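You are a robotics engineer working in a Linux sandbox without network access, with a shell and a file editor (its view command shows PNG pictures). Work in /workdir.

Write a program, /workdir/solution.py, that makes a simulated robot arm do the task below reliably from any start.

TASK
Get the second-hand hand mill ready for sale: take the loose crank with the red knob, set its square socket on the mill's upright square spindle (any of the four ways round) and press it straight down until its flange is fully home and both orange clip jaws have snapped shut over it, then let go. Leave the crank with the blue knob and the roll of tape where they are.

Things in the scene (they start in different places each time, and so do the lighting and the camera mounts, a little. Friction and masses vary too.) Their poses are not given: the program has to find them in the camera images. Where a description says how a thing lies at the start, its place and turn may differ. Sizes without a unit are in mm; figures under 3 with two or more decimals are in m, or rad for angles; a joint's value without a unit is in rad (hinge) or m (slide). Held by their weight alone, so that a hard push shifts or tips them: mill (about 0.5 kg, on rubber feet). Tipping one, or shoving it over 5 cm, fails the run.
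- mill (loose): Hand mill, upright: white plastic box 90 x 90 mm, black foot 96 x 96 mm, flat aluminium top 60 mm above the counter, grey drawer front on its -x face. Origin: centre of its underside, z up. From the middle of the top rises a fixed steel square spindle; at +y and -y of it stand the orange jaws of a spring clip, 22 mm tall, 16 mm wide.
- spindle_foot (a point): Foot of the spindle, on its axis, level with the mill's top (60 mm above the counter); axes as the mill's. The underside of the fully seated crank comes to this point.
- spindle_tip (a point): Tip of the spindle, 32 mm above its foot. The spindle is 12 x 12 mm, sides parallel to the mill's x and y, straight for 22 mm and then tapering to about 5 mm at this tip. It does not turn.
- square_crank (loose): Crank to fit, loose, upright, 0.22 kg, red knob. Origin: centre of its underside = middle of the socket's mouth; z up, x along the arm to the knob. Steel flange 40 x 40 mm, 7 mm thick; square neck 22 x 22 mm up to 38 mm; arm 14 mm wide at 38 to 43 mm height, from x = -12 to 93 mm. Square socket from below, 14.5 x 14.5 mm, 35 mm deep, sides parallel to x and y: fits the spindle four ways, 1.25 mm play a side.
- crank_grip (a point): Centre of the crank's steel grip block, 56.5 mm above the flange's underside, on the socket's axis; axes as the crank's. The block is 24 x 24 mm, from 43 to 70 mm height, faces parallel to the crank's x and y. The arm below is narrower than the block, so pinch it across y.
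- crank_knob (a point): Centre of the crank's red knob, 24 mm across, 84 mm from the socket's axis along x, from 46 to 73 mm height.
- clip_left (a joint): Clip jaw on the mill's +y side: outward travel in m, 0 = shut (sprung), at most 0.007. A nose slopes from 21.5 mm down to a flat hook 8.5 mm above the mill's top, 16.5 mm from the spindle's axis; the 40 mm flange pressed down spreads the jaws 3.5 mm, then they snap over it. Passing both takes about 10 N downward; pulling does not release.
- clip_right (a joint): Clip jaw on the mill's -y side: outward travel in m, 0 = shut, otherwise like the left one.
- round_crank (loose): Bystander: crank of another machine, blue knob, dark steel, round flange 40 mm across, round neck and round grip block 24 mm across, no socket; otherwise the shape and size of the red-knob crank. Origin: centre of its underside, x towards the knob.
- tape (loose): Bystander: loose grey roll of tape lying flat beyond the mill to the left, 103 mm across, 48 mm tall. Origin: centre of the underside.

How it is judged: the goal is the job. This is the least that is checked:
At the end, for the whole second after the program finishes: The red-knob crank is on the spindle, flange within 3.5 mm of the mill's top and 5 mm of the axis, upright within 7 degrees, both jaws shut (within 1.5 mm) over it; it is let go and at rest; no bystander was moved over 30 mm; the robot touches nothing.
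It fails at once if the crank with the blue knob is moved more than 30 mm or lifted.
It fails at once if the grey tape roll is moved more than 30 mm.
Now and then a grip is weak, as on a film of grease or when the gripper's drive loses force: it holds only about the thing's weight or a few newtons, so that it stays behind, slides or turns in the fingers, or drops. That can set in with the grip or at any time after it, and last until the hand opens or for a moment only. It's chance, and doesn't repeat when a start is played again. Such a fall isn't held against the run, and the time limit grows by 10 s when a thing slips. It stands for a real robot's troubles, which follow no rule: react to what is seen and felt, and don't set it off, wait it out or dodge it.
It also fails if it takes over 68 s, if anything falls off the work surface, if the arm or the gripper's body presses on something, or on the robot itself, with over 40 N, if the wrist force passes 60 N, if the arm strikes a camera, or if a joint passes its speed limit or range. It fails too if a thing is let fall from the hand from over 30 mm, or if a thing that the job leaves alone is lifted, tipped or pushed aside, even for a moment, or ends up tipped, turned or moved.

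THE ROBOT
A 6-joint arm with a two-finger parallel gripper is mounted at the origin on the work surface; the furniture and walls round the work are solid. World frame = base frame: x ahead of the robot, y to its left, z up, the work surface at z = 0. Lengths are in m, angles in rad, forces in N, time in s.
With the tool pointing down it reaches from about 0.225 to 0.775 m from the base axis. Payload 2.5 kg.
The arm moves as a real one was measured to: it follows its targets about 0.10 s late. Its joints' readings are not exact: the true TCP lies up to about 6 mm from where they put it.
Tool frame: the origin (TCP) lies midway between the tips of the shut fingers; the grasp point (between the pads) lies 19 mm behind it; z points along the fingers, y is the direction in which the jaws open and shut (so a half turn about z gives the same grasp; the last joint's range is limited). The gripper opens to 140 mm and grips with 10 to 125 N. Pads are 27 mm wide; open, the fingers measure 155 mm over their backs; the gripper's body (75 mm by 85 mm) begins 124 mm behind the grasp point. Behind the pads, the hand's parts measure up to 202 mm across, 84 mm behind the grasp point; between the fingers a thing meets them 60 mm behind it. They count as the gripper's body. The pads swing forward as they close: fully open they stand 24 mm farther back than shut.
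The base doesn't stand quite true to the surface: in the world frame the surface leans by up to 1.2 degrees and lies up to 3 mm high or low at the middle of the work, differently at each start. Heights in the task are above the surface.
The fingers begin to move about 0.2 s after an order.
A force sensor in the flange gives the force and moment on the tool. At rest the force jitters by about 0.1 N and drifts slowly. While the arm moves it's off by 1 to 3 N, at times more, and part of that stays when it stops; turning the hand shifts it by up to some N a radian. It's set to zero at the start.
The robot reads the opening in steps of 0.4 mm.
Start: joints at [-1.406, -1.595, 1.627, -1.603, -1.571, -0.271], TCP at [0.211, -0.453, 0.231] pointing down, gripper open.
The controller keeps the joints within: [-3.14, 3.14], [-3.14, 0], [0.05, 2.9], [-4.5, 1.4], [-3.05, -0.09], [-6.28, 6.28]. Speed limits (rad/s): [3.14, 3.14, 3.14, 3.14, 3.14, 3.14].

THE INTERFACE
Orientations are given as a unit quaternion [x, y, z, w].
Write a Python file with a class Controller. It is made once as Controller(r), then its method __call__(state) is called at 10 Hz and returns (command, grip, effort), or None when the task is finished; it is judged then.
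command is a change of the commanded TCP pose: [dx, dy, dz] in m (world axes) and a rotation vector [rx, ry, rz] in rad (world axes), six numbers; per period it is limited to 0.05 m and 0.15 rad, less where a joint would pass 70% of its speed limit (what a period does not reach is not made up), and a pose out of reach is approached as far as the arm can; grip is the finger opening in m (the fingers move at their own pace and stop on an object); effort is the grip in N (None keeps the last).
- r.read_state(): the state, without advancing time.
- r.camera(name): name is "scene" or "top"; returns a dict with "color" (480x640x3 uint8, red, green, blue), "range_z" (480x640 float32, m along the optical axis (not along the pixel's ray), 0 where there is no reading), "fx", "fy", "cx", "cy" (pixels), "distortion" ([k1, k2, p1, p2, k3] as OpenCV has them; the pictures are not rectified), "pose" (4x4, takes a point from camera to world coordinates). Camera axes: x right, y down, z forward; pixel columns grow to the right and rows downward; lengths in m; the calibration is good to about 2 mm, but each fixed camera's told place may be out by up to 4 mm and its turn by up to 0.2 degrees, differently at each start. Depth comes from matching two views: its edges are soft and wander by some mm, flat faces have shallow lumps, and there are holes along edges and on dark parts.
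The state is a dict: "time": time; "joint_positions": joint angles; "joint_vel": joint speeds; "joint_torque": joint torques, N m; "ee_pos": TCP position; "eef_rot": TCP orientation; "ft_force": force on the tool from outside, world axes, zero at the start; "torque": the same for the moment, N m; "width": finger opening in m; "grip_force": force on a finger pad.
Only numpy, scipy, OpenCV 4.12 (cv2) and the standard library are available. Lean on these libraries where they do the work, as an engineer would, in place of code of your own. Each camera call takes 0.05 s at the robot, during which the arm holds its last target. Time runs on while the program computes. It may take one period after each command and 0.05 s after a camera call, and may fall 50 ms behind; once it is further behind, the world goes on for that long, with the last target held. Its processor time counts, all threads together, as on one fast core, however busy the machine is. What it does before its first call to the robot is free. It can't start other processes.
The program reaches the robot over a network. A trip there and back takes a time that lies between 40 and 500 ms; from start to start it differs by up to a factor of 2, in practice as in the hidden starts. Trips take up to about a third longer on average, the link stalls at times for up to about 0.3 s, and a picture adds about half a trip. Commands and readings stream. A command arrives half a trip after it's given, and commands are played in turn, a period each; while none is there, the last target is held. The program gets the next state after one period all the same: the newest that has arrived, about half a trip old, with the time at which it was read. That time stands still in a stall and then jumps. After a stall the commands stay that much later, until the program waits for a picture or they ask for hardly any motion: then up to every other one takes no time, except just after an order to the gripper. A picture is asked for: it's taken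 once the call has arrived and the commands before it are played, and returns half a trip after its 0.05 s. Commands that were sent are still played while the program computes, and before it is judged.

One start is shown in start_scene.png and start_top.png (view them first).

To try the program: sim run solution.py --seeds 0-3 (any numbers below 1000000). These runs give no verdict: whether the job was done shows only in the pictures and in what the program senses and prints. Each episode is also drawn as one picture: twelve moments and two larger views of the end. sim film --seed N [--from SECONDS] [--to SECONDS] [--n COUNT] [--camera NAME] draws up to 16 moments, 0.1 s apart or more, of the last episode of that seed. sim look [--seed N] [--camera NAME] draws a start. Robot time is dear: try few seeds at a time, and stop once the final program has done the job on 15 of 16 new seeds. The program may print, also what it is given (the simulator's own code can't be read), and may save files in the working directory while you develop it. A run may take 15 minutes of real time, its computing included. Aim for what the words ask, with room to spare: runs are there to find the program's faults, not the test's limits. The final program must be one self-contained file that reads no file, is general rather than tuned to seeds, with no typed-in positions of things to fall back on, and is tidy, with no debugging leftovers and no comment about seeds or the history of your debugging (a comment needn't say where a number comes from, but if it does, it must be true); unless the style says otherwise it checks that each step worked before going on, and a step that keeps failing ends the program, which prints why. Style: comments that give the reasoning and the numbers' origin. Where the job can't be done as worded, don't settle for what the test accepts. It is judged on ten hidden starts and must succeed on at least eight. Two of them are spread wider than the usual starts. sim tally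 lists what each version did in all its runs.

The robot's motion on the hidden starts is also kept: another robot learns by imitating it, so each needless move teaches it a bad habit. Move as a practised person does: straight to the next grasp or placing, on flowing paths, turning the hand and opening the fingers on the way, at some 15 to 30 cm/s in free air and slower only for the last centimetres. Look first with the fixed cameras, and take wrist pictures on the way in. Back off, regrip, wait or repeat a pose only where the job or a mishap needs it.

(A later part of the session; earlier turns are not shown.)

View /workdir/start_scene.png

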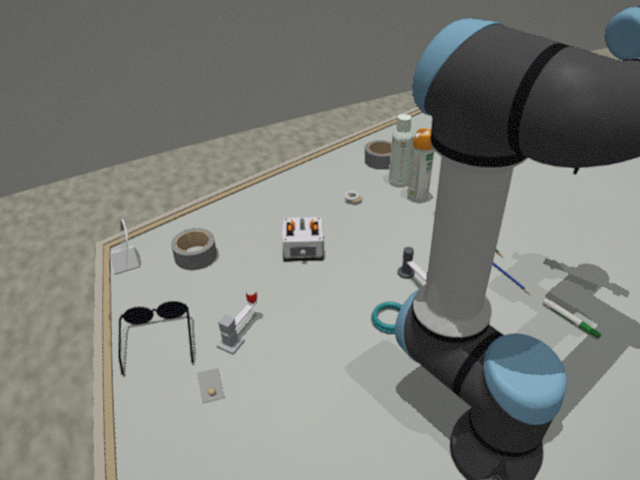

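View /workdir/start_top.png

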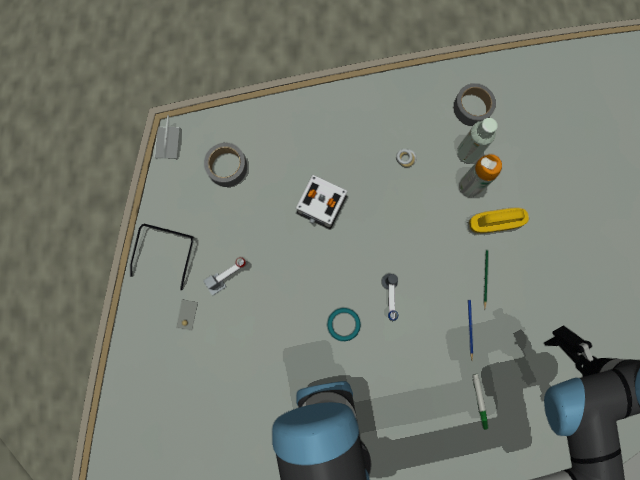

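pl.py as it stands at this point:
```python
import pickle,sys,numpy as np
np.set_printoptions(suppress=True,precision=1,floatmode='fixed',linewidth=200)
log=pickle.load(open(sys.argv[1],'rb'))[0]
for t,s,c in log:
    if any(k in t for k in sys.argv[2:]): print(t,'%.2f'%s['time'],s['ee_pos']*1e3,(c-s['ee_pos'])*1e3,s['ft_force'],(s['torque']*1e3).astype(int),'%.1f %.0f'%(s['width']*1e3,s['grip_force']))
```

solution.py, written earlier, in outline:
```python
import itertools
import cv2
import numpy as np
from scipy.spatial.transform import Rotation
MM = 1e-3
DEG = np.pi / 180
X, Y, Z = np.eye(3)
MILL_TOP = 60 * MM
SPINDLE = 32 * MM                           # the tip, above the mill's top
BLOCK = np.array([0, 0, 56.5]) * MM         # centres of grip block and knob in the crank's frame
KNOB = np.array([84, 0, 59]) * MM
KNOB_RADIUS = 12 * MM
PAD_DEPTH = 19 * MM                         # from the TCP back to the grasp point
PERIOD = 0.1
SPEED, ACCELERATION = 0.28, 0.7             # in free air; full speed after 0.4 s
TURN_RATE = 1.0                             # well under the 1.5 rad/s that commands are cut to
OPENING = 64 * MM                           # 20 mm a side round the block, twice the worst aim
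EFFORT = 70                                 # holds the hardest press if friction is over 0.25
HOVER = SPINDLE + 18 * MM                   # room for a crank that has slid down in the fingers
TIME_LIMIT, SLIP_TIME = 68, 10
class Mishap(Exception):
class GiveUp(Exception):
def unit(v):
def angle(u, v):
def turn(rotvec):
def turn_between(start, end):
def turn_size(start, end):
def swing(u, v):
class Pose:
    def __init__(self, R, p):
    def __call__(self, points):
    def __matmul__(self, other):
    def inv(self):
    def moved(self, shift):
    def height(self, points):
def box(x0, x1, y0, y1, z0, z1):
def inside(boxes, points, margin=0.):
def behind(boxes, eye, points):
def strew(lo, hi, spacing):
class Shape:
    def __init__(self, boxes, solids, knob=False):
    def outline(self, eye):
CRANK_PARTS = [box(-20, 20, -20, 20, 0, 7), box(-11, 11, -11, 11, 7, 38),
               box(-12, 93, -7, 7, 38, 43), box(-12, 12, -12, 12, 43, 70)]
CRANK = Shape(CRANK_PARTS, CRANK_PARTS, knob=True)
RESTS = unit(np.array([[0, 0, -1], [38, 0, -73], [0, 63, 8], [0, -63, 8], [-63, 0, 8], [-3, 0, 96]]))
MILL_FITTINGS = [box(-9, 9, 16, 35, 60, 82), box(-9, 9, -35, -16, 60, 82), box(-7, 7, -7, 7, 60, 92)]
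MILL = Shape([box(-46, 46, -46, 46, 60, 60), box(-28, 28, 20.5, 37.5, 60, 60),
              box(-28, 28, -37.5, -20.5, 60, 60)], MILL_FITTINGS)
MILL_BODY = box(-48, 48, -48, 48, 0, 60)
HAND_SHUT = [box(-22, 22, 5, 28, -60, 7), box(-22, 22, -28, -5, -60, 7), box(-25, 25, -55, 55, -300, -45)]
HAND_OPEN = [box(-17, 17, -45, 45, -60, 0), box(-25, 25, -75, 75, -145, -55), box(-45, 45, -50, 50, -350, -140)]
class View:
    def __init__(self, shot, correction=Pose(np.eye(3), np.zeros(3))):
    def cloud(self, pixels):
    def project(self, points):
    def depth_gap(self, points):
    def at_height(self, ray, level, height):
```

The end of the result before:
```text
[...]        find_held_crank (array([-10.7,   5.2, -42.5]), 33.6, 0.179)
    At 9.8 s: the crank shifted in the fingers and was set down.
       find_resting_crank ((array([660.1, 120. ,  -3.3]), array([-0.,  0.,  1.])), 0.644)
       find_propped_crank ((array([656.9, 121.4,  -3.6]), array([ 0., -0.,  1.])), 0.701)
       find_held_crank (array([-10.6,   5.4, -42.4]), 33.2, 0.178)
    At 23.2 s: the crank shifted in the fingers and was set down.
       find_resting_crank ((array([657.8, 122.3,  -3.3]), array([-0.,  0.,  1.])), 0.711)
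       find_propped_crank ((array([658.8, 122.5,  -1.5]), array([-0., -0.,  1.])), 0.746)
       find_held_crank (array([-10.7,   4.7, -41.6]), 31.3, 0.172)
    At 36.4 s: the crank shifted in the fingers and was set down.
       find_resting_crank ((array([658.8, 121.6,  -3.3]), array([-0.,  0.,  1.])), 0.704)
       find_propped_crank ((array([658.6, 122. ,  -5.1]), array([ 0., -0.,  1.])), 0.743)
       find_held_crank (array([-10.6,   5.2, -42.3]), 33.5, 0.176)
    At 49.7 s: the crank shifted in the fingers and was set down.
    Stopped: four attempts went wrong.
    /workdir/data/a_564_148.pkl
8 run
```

```bash
cd /workdir; python3 pl.py data/a_425_-251.pkl "" | awk '($2>2.3&&$2<4.3)||($2>9.5&&$2<19.5)'; echo; python3 pl.py data/a_578_-180.pkl "" | awk '($2>2.8&&$2<5)'
cat > t4.py <<'E'
from solution import *;import pickle,sys,draw
Shape.ball=None
def crop(view,items,c,h=48,f=4):
    x,y=view.project(np.array(c))[0].round().astype(int)
    im=cv2.resize(view.color[y-h:y+h,x-h:x+h,::-1],None,fx=f,fy=f,interpolation=cv2.INTER_CUBIC).clip(0,255).astype('u1')
    for (sh,po),col in zip(items,[(0,255,0),(255,0,255)]):
        for u in view.project(po(sh.outline(po.inv()(view.pose.p))[0]))[0]:
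            cv2.circle(im,tuple(((u-[x-h,y-h]+.5)*f-.5).round().astype(int).tolist()),1,col,-1)
    return im
def hovers(files):
  for f in files:
    for p in pickle.load(open(f,'rb'))[1]:
        if p['opening']==0:
            st=p['state'];hand=Pose(Rotation.from_quat(st['eef_rot']).as_matrix(),st['ee_pos'])
            yield f,p,View(p['shot'],Pose(*p['corr'])),hand,hand@Pose(*p['grip']).inv()
if __name__=='__main__':
  ims=[]
  for f,p,v,hand,e in hovers(sys.argv[1:]):
    s,sc=find_held_crank(v,e,hand);im=crop(v,[(CRANK,s)],e.p+.02*Z);cv2.putText(im,f[5:],(5,20),0,.6,(255,255,0));ims.append(im)
  draw.sheet(ims,5)
E
python3 t4.py data/a_*
```

View /workdir/pics/z.png

```text
pick/move 2.32 [ 425.2 -252.6  117.3] [  0.1   0.6 -54.6] [-0.8 -1.9 -0.4] [-102   37   -9] 63.9 0
pick/move 2.42 [ 425.2 -252.3   95.5] [  0.2   0.5 -45.1] [-0.2 -2.3  0.6] [-101   42   -4] 63.9 0
pick/move 2.52 [ 425.2 -252.1   77.0] [  0.2   0.3 -35.6] [ 0.2 -2.8 -0.0] [-101   37  -10] 63.9 0
pick/move 2.62 [ 425.3 -252.0   61.8] [  0.2   0.2 -26.1] [ 0.1 -3.2  0.3] [-90  24   7] 63.9 0
pick/move 2.70 [ 425.3 -251.8   51.6] [  0.2   0.1 -18.4] [ 0.5 -2.9  0.9] [-111   17  -10] 63.9 0
pick/close 2.82 [ 425.3 -251.7   41.2] [ 0.1 -0.0 -8.0] [ 0.1 -3.3 -0.3] [-109   30   -8] 63.9 0
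pick/close 2.91 [ 425.3 -251.6   36.2] [ 0.1 -0.1 -3.0] [-0.4 -3.0 -0.1] [-116   26   -5] 63.9 0
pick/close 3.02 [ 425.3 -251.6   33.5] [ 0.1 -0.1 -0.3] [-0.2 -3.2  0.4] [-122   33  -11] 63.9 0
pick/close 3.12 [ 425.4 -251.7   33.2] [ 0.0 -0.0 -0.0] [-0.1 -3.2  0.4] [-107   31   -6] 63.9 0
pick/close 3.22 [ 425.4 -251.7   33.2] [ 0.0 -0.0  0.0] [-0.2 -3.1  0.1] [-112   28  -10] 41.6 0
carry/move 3.32 [ 425.6 -252.0   33.5] [-0.2  0.2  4.3] [-0.5 -2.2  4.8] [208 361   7] 21.2 70
carry/move 3.42 [ 425.6 -251.9   33.5] [-0.2  0.2 15.7] [-0.8 -2.9  5.3] [ 79 267  -2] 21.2 70
carry/move 3.51 [ 425.3 -251.6   34.1] [ 0.1 -0.1 33.4] [-0.4 -3.2 -3.0] [-65  70  -5] 21.2 70
carry/move 3.62 [ 425.2 -251.5   39.9] [ 0.2 -0.3 52.7] [-0.4 -2.7 -2.2] [-44  23   0] 23.4 10
carry/move 3.71 [ 425.2 -251.5   50.8] [ 1.6  2.1 69.3] [ 0.6 -3.6 -2.1] [-144   -6    2] 23.4 8
look_again/wait 3.82 [ 425.4 -251.7   71.0] [ 1.4  2.3 49.0] [-0.4 -2.5 -1.2] [-97  31  -5] 8.3 0
look_again/wait 3.91 [ 425.9 -251.4   93.6] [ 1.0  2.0 26.4] [-1.2 -4.9 -0.1] [-155   49   -8] 0.0 0
look_again/wait 4.02 [ 427.3 -250.4  116.5] [-0.5  1.0  3.5] [ 0.5 -2.9  2.4] [-75  -5  11] 0.0 0
look_again/move 4.12 [ 427.1 -249.7  119.9] [-0.2  0.2  4.7] [-0.4 -3.4 -0.1] [-98  42 -11] 0.0 0
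look_again/move 4.22 [ 426.9 -249.4  120.1] [-0.0  0.0 15.7] [-0.4 -3.5 -0.4] [-107   40  -19] 22.3 0
pick/move 9.53 [ 423.5 -254.1   94.6] [  3.0   2.2 -44.3] [ 0.6 -1.8  0.1] [-67 -29 -21] 63.9 0
pick/move 9.63 [ 425.8 -252.6   76.6] [  0.8   0.8 -35.2] [-0.2 -2.6  0.6] [-106   -2  -13] 63.9 0
pick/move 9.72 [ 426.3 -252.1   62.7] [  0.4   0.4 -26.9] [-0.4 -3.2 -0.0] [-104   45  -10] 63.9 0
pick/move 9.83 [ 426.4 -251.9   49.7] [  0.2   0.2 -16.5] [-0.4 -3.0 -0.1] [-118   28    6] 63.9 0
pick/close 9.93 [ 426.5 -251.7   41.2] [ 0.2  0.0 -8.0] [ 0.1 -3.9 -0.1] [-95  31 -10] 63.9 0
pick/close 10.03 [ 426.5 -251.6   35.9] [ 0.1 -0.0 -2.7] [-0.4 -2.9  0.0] [-114   41  -16] 63.9 0
pick/close 10.13 [ 426.6 -251.6   33.6] [ 0.1 -0.1 -0.3] [-0.3 -2.8 -0.1] [-112   40    1] 63.9 0
pick/close 10.22 [ 426.6 -251.6   33.2] [ 0.0 -0.1 -0.0] [-0.6 -2.9  0.0] [-106   45  -12] 63.9 0
pick/close 10.33 [ 426.7 -251.6   33.2] [-0.0 -0.0 -0.0] [-0.4 -2.8 -0.0] [-111   41   -6] 41.6 0
carry/move 10.43 [ 426.8 -251.9   33.5] [-0.2  0.2  4.3] [-0.4 -2.1  4.6] [225 389  17] 21.2 70
carry/move 10.53 [ 426.8 -251.8   33.5] [-0.2  0.2 15.7] [-0.7 -2.6  5.2] [104 279  -2] 21.2 71
carry/move 10.63 [ 426.5 -251.5   34.3] [ 0.2 -0.2 33.1] [-0.7 -3.0 -2.7] [-57  54  -4] 21.2 70
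carry/move 10.73 [ 426.3 -251.3   39.8] [ 0.3 -0.4 52.6] [-0.6 -3.0 -3.8] [-82  41 -11] 21.2 70
carry/move 10.82 [ 426.3 -251.3   50.5] [ 1.7  2.0 69.3] [-0.1 -2.7 -3.5] [-83  30  -7] 21.2 70
carry/move 10.93 [ 426.5 -251.4   70.7] [ 8.4 13.8 72.8] [ 0.0 -2.5 -4.7] [-76  18 -12] 21.2 70
carry/move 11.03 [ 427.0 -251.1   95.4] [20.3 34.6 60.1] [ 0.8 -3.2 -3.2] [-150   51  -14] 21.2 70
carry/move 11.12 [ 429.4 -247.6  119.6] [31.9 54.9 37.8] [-1.6 -3.8 -3.7] [-317  150  -16] 21.2 70
carry/move 11.22 [ 435.8 -237.2  140.3] [39.4 68.3 17.1] [-2.8 -5.4 -0.8] [-386  179  -20] 21.2 70
carry/move 11.33 [ 449.6 -213.9  154.2] [39.0 67.7  3.2] [-0.1 -4.2 -0.6] [-195   54  -23] 21.2 70
carry/move 11.37 [ 454.0 -206.1  155.7] [46.3 79.8  1.8] [-1.0 -2.4 -2.7] [-137   63  -12] 21.2 70
carry/move 11.37 [ 454.0 -206.1  155.7] [56.2 96.7  1.6] [-1.0 -2.4 -2.7] [-137   63  -12] 21.2 70
carry/move 11.63 [ 475.0 -169.0  157.2] [43.4 73.4 -0.6] [ 0.1 -2.9 -2.2] [-39  -2   2] 21.2 70
carry/move 11.72 [ 475.5 -168.2  157.2] [49.3 83.6 -1.7] [-2.8 -7.3 -2.6] [-768  447  -27] 21.2 70
carry/move 11.83 [ 485.0 -152.7  157.2] [44.5 75.9 -3.6] [-0.2 -4.0 -3.5] [-147   71  -27] 21.2 70
carry/move 11.93 [ 495.7 -134.3  157.2] [35.9 61.2 -7.2] [ 0.9 -2.6 -2.3] [ 20 -25 -31] 21.2 70
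carry/move 12.03 [ 507.0 -114.9  157.1] [24.6 41.8 -9.7] [-0.2 -1.4 -3.1] [ 34 -33 -14] 21.2 70
line_up/settle 12.12 [ 514.4 -102.3  156.7] [17.2 29.2 -9.3] [ 0.5 -1.4 -1.9] [ 34 -36 -12] 21.2 70
line_up/settle 12.22 [522.1 -89.0 155.6] [ 9.5 15.9 -8.2] [ 0.8 -1.7 -2.0] [ 35 -22 -23] 21.2 70
line_up/settle 12.32 [527.4 -80.0 154.0] [ 4.1  6.8 -6.6] [ 0.1 -1.6 -2.1] [ 37 -12 -14] 22.3 51
line_up/settle 12.43 [530.6 -74.4 150.9] [ 1.0  1.3 -3.5] [-0.0 -1.7 -2.4] [150 -72  -2] 20.8 76
press_home/move 12.53 [531.3 -73.2 148.3] [ 1.9 -1.3 -3.2] [ 0.1 -2.4 -2.7] [-55   3 -10] 20.8 76
press_home/move 12.88 [531.4 -73.1 147.2] [ 4.8 -3.9 -6.5] [ 0.4 -1.9 -2.0] [-74  32 -16] 20.8 76
press_home/move 12.97 [532.0 -73.5 146.5] [ 6.3 -5.1 -8.8] [-0.3 -1.5 -1.7] [-49  61  -9] 20.8 76
press_home/move 13.07 [533.7 -74.9 144.1] [ 5.5 -4.5 -7.7] [-0.2 -2.3 -1.6] [-42  62 -14] 20.8 76
press_home/press 13.17 [536.2 -77.0 140.3] [ 3.0 -2.4 -6.7] [-0.0 -2.0 -2.0] [-90  21 -22] 20.8 76
press_home/press 13.27 [538.0 -78.5 137.5] [ 1.3 -0.8 -6.4] [ 0.2 -2.4 -2.7] [-98  21 -10] 20.8 76
press_home/press 13.38 [538.9 -79.2 135.4] [ 0.3 -0.1 -6.4] [ 0.0 -2.7 -2.0] [-88  23 -10] 20.8 76
press_home/press 13.47 [539.0 -79.2 133.1] [ 0.2 -0.0 -5.0] [ 0.3 -2.4 -2.2] [-92  36  -6] 20.8 76
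press_home 13.57 [539.7 -79.5 131.9] [-0.5  0.2 -0.0] [-5.7 -1.3 26.8] [ 649 2377   57] 20.8 79
press_home/move 13.67 [540.2 -79.7 131.4] [-1.0  0.4  3.6] [-8.4 -0.8 38.7] [ 969 3334   74] 20.8 80
press_home/move 13.77 [540.2 -79.7 131.7] [-1.0  0.3  7.5] [-4.6 -1.7 24.0] [ 477 1879   56] 20.8 78
press_home/move 13.88 [539.4 -79.5 133.1] [-0.3 -0.0  7.8] [-0.0 -2.1 -3.0] [-54  50  -5] 20.8 76
press_home/line_up 13.97 [539.0 -79.3 135.7] [ 0.1 -0.2  5.1] [ 0.5 -2.0 -3.4] [-59  29 -11] 20.8 76
press_home/line_up 14.07 [539.0 -79.4 139.0] [ 0.1 -0.1  1.8] [ 0.2 -2.4 -2.7] [-57  19  -3] 20.8 76
press_home/move 14.18 [539.0 -79.4 140.5] [-2.6  1.8 -0.8] [-0.1 -2.7 -2.7] [-74  40  -7] 20.8 76
press_home/move 14.46 [539.0 -79.4 140.6] [-4.2  3.0 -1.8] [-0.1 -2.6 -3.0] [-72  39 -10] 20.8 76
press_home/press 14.56 [538.2 -78.8 140.2] [-3.4  2.4 -4.2] [ 0.6 -2.6 -3.1] [-116    2  -11] 20.8 76
press_home/press 14.65 [536.3 -77.5 139.4] [-1.5  1.2 -5.8] [-0.0 -2.4 -2.8] [-64  44 -18] 20.8 76
press_home/press 14.75 [535.0 -76.6 138.2] [-0.2  0.3 -6.7] [ 0.0 -2.1 -2.2] [-47  62  -4] 20.8 76
press_home/press 14.86 [534.7 -76.3 135.6] [ 0.2  0.0 -5.0] [ 0.7 -2.5 -1.8] [-100   50   -7] 20.8 76
press_home/press 14.96 [534.7 -76.2 133.2] [ 0.2 -0.0 -4.2] [ 0.6 -2.7 -2.3] [-86  22   0] 20.8 76
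press_home/press 15.05 [534.6 -76.2 131.5] [-0.1  0.2 -4.0] [-1.9 -1.5 -1.7] [212 860  10] 20.8 76
press_home 15.15 [534.5 -76.1 130.3] [-0.1  0.1 -0.0] [-3.5 -0.8  5.8] [ 444 1519   31] 20.8 77
press_home/move 15.22 [534.6 -76.1 129.6] [-0.3  0.0  3.8] [-0.4 -1.9 -2.1] [ 15 420   0] 20.8 76
press_home/move 15.36 [534.3 -75.9 128.5] [ 0.1 -0.2  9.1] [-1.2 -1.9  0.2] [104 674  11] 20.8 76
press_home/move 15.46 [534.1 -75.9 130.5] [ 0.2 -0.3  8.8] [-0.1 -1.7 -2.8] [-19 174 -14] 20.8 76
press_home/line_up 15.56 [534.2 -76.0 133.8] [ 0.1 -0.2  5.5] [-0.1 -2.3 -2.8] [-46  27 -12] 20.8 76
press_home/line_up 15.66 [534.2 -76.1 137.2] [ 0.1 -0.1  2.1] [-0.1 -2.8 -2.5] [-64  40  -3] 20.8 76
press_home/move 15.76 [534.2 -76.2 138.8] [-1.5  1.2 -0.7] [ 0.0 -2.3 -2.8] [-71  42 -11] 20.8 76
press_home/move 16.07 [534.2 -76.1 139.1] [-2.4  1.9 -1.7] [ 0.0 -1.9 -2.9] [-58  40  -9] 20.8 76
press_home/press 16.17 [533.6 -76.1 138.6] [-1.7  1.9 -4.1] [-0.7 -2.6 -2.0] [-162   31  -10] 20.8 76
press_home/press 16.26 [532.5 -75.0 137.8] [-0.5  1.0 -5.7] [ 0.6 -1.6 -2.9] [ 93 -24  -2] 20.8 76
press_home/press 16.36 [531.9 -74.0 136.5] [ 0.3  0.1 -6.5] [ 0.4 -1.8 -2.4] [198 -36   0] 20.8 76
press_home/press 16.47 [531.8 -73.9 133.8] [ 0.5  0.1 -5.0] [ 0.3 -2.3 -1.9] [118 -34   0] 20.8 76
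press_home/press 16.57 [531.9 -73.8 131.5] [ 0.5  0.1 -4.2] [ 0.2 -1.9 -2.1] [121 -24  -8] 20.8 76
press_home/press 16.67 [532.0 -73.7 129.6] [ 0.5  0.1 -3.9] [ 0.4 -2.0 -2.2] [127 -43  -8] 20.8 76
press_home/press 16.76 [532.1 -73.7 128.4] [ 0.6  0.2 -4.1] [ 0.4 -2.0 -2.5] [120 -39  -3] 20.8 76
press_home/press 16.87 [532.3 -73.6 126.7] [ 0.5  0.1 -3.9] [ 0.4 -2.4 -2.4] [112 -23   3] 20.8 76
press_home/press 16.97 [532.4 -73.5 125.2] [ 0.5  0.1 -3.8] [ 0.1 -2.2 -2.1] [106 -18   3] 20.8 76
press_home/press 17.06 [532.5 -73.4 123.9] [ 0.4  0.0 -3.9] [-0.3 -1.9 -2.3] [228 253 -27] 20.8 76
press_home/press 17.17 [532.6 -73.3 122.4] [ 0.2  0.1 -3.8] [-1.7 -1.4 -1.2] [567 651 -24] 20.8 76
press_home/press 17.25 [532.5 -73.2 121.0] [ 0.2  0.2 -3.8] [-1.5 -0.9 -1.4] [564 722 -32] 20.8 76
press_home/press 17.36 [532.4 -73.1 119.5] [ 0.1  0.4 -3.6] [-1.8 -1.1 -1.5] [505 728 -19] 20.8 76
press_home/press 17.47 [532.4 -72.9 118.0] [ 0.1  0.3 -3.5] [-1.1 -1.6 -1.9] [402 539 -26] 20.8 76
press_home/press 17.57 [532.4 -72.6 116.7] [ 0.2  0.4 -3.5] [-0.4 -0.2 -0.6] [713 268 -13] 20.8 76
press_home/press 17.67 [532.4 -72.5 115.5] [ 0.2  0.6 -3.6] [-0.9 -1.2  1.5] [336 443 -24] 20.8 76
press_home/press 17.77 [532.4 -72.4 114.4] [ 0.1  0.6 -3.7] [-1.0 -1.4  1.9] [276 489 -12] 20.8 76
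press_home/press 17.86 [532.5 -72.1 113.2] [ 0.0  0.5 -3.9] [-1.5 -1.6  2.3] [197 510   2] 20.8 76
press_home/press 17.97 [532.6 -71.9 111.9] [-0.1  0.4 -3.8] [-1.3 -1.7  5.4] [135 676 -25] 20.8 76
press_home/press 18.06 [532.6 -71.8 110.8] [-0.1  0.4 -4.0] [-0.7 -1.6  3.9] [ 36 389  -2] 20.8 76
press_home/press 18.16 [532.5 -71.6 109.4] [ 0.1  0.2 -3.8] [ 0.0 -2.1 -1.2] [ 69 -71  27] 20.8 76
press_home/press 18.26 [532.4 -71.4 107.9] [ 0.3  0.2 -3.5] [ 0.4 -2.2 -1.0] [ 51 -31  25] 20.8 76
press_home/press 18.37 [532.4 -71.3 106.6] [ 0.3  0.1 -3.4] [-0.2 -2.3 -0.8] [18 13 20] 20.8 76
press_home/press 18.46 [532.5 -71.3 105.4] [ 0.2  0.1 -3.3] [-0.2 -2.5 -1.3] [ 4 15 37] 20.8 76
press_home/press 18.57 [532.5 -71.2 104.1] [ 0.2  0.0 -2.9] [-0.2 -2.4 -1.2] [ 1 27 17] 20.8 76
press_home/press 18.66 [532.6 -71.1 103.0] [ 0.4  0.1 -2.6] [ 1.0 -1.2 -4.7] [ 455 -298    0] 20.8 76
press_home/press 18.76 [532.6 -71.1 101.9] [ 0.5  0.2 -2.2] [ 0.1 -2.3 -2.2] [ 78  -3 -14] 20.8 76
press_home/press 18.86 [532.8 -71.2 101.3] [ 0.3  0.3 -2.3] [-1.5 -2.2  7.3] [ 96 797  -1] 20.8 77
press_home 18.97 [533.1 -71.3 101.1] [-0.1  0.3  0.0] [-6.8 -2.5 18.4] [ 140 2768  -83] 20.8 78
press_home 19.07 [533.2 -71.4 100.9] [-0.2  0.4  0.2] [-10.3  -1.7  27.1] [ 338 4143 -143] 20.8 79
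press_home 19.16 [533.1 -71.3 101.0] [-0.1  0.3  0.1] [-8.2 -2.0 20.0] [ 311 3385 -103] 20.8 78
press_home 19.27 [532.9 -71.1 101.4] [ 0.1  0.2 -0.3] [-3.1 -2.6  5.6] [ -33 1323  -36] 20.8 77
press_home/withdraw 19.36 [533.0 -71.0 101.1] [0.0 0.2 4.0] [ 0.5 -2.0  0.4] [ 36 -22  -5] 41.2 0
press_home/withdraw 19.46 [533.0 -70.9 101.1] [ 0.2  0.7 14.0] [ 0.3 -2.2  0.0] [ 38 -21   6] 63.1 0

pick/move 2.81 [ 580.0 -181.5  119.1] [ -0.6   0.4 -62.0] [ 0.1 -0.0 -0.4] [ -3 -10  35] 63.9 0
pick/move 2.90 [ 579.8 -181.4   99.4] [ -0.5   0.3 -51.5] [ 0.5 -1.3 -0.4] [ 2 -5 49] 63.9 0
pick/move 3.00 [ 579.6 -181.2   81.2] [ -0.3   0.3 -39.1] [ 0.3 -0.6 -0.3] [ -8 -16  44] 63.9 0
pick/move 3.10 [ 579.4 -181.1   66.3] [ -0.2   0.1 -26.7] [-0.4 -1.6  0.3] [ 4  4 52] 63.9 0
pick/settle 3.20 [ 579.3 -181.0   54.8] [ -0.0   0.1 -15.2] [-0.1 -1.8  0.1] [  0 -12  39] 63.9 0
pick/close 3.31 [ 579.2 -181.0   46.0] [ 0.1 -0.0 -6.4] [-0.1 -1.1 -0.3] [ -8 -11  41] 63.9 0
pick/close 3.41 [ 579.2 -180.9   41.4] [ 0.1 -0.0 -1.8] [-0.1 -1.1  0.6] [-6 15 44] 63.9 0
pick/close 3.50 [ 579.1 -180.9   39.7] [ 0.1 -0.0 -0.2] [-0.0 -1.2  0.2] [-7  1 45] 63.9 0
pick/close 3.60 [ 579.2 -180.9   39.6] [ 0.0 -0.0  0.0] [ 0.1 -1.0  0.2] [  4 -10  29] 61.6 0
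pick/close 3.71 [ 579.3 -181.0   39.6] [-0.0 -0.0 -0.0] [ 0.2 -1.1  0.2] [-12  -6  43] 35.5 0
carry/move 3.81 [ 579.5 -181.1   39.9] [-0.3  0.2  4.3] [ 0.3 -1.3  3.2] [ -39 -125   35] 21.2 71
carry/move 3.90 [ 579.5 -181.1   39.9] [-0.3  0.2 15.6] [ 0.6 -1.4  3.6] [ -64 -135   39] 21.2 71
carry/move 4.00 [ 579.0 -180.8   41.1] [ 0.3 -0.1 32.6] [ 0.2 -0.8 -3.4] [14  3 66] 21.2 70
carry/move 4.10 [ 578.9 -180.7   47.6] [ 0.4 -0.2 51.2] [ 0.3 -0.2 -4.1] [ -2 -33  30] 21.9 49
carry/move 4.20 [ 578.9 -180.8   60.8] [ 1.0  3.2 65.3] [-0.2 -0.6 -3.4] [  8 -19  49] 21.9 44
carry/move 4.31 [ 579.1 -180.9   82.8] [ 3.7 17.9 66.1] [-1.1 -0.7 -2.6] [-19 -36  36] 21.9 34
look_again/wait 4.41 [ 579.7 -179.6  108.5] [ 3.1 16.6 40.4] [-0.5 -1.9 -0.1] [-51 -21  66] 3.8 0
look_again/wait 4.51 [ 581.5 -171.8  133.9] [ 1.3  8.8 15.0] [-1.3 -2.7  0.2] [-45   0  70] 0.0 0
look_again/wait 4.61 [ 583.2 -164.4  147.6] [-0.5  1.4  1.2] [ 0.5 -1.3  0.9] [157 -55  40] 0.0 0
look_again/move 4.70 [ 582.9 -163.1  148.9] [-0.2  0.1  4.3] [-0.5 -1.8 -0.6] [ 44 -31  38] 2.3 0
look_again/move 4.80 [ 582.8 -163.0  148.9] [-0.1  0.0 15.1] [-0.4 -1.7 -0.5] [ 14 -26  54] 26.5 0
look_again/move 4.90 [ 582.7 -162.9  150.4] [ 0.1 -0.1 30.7] [-0.6 -1.3 -0.8] [ 21 -30  63] 51.4 0
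```

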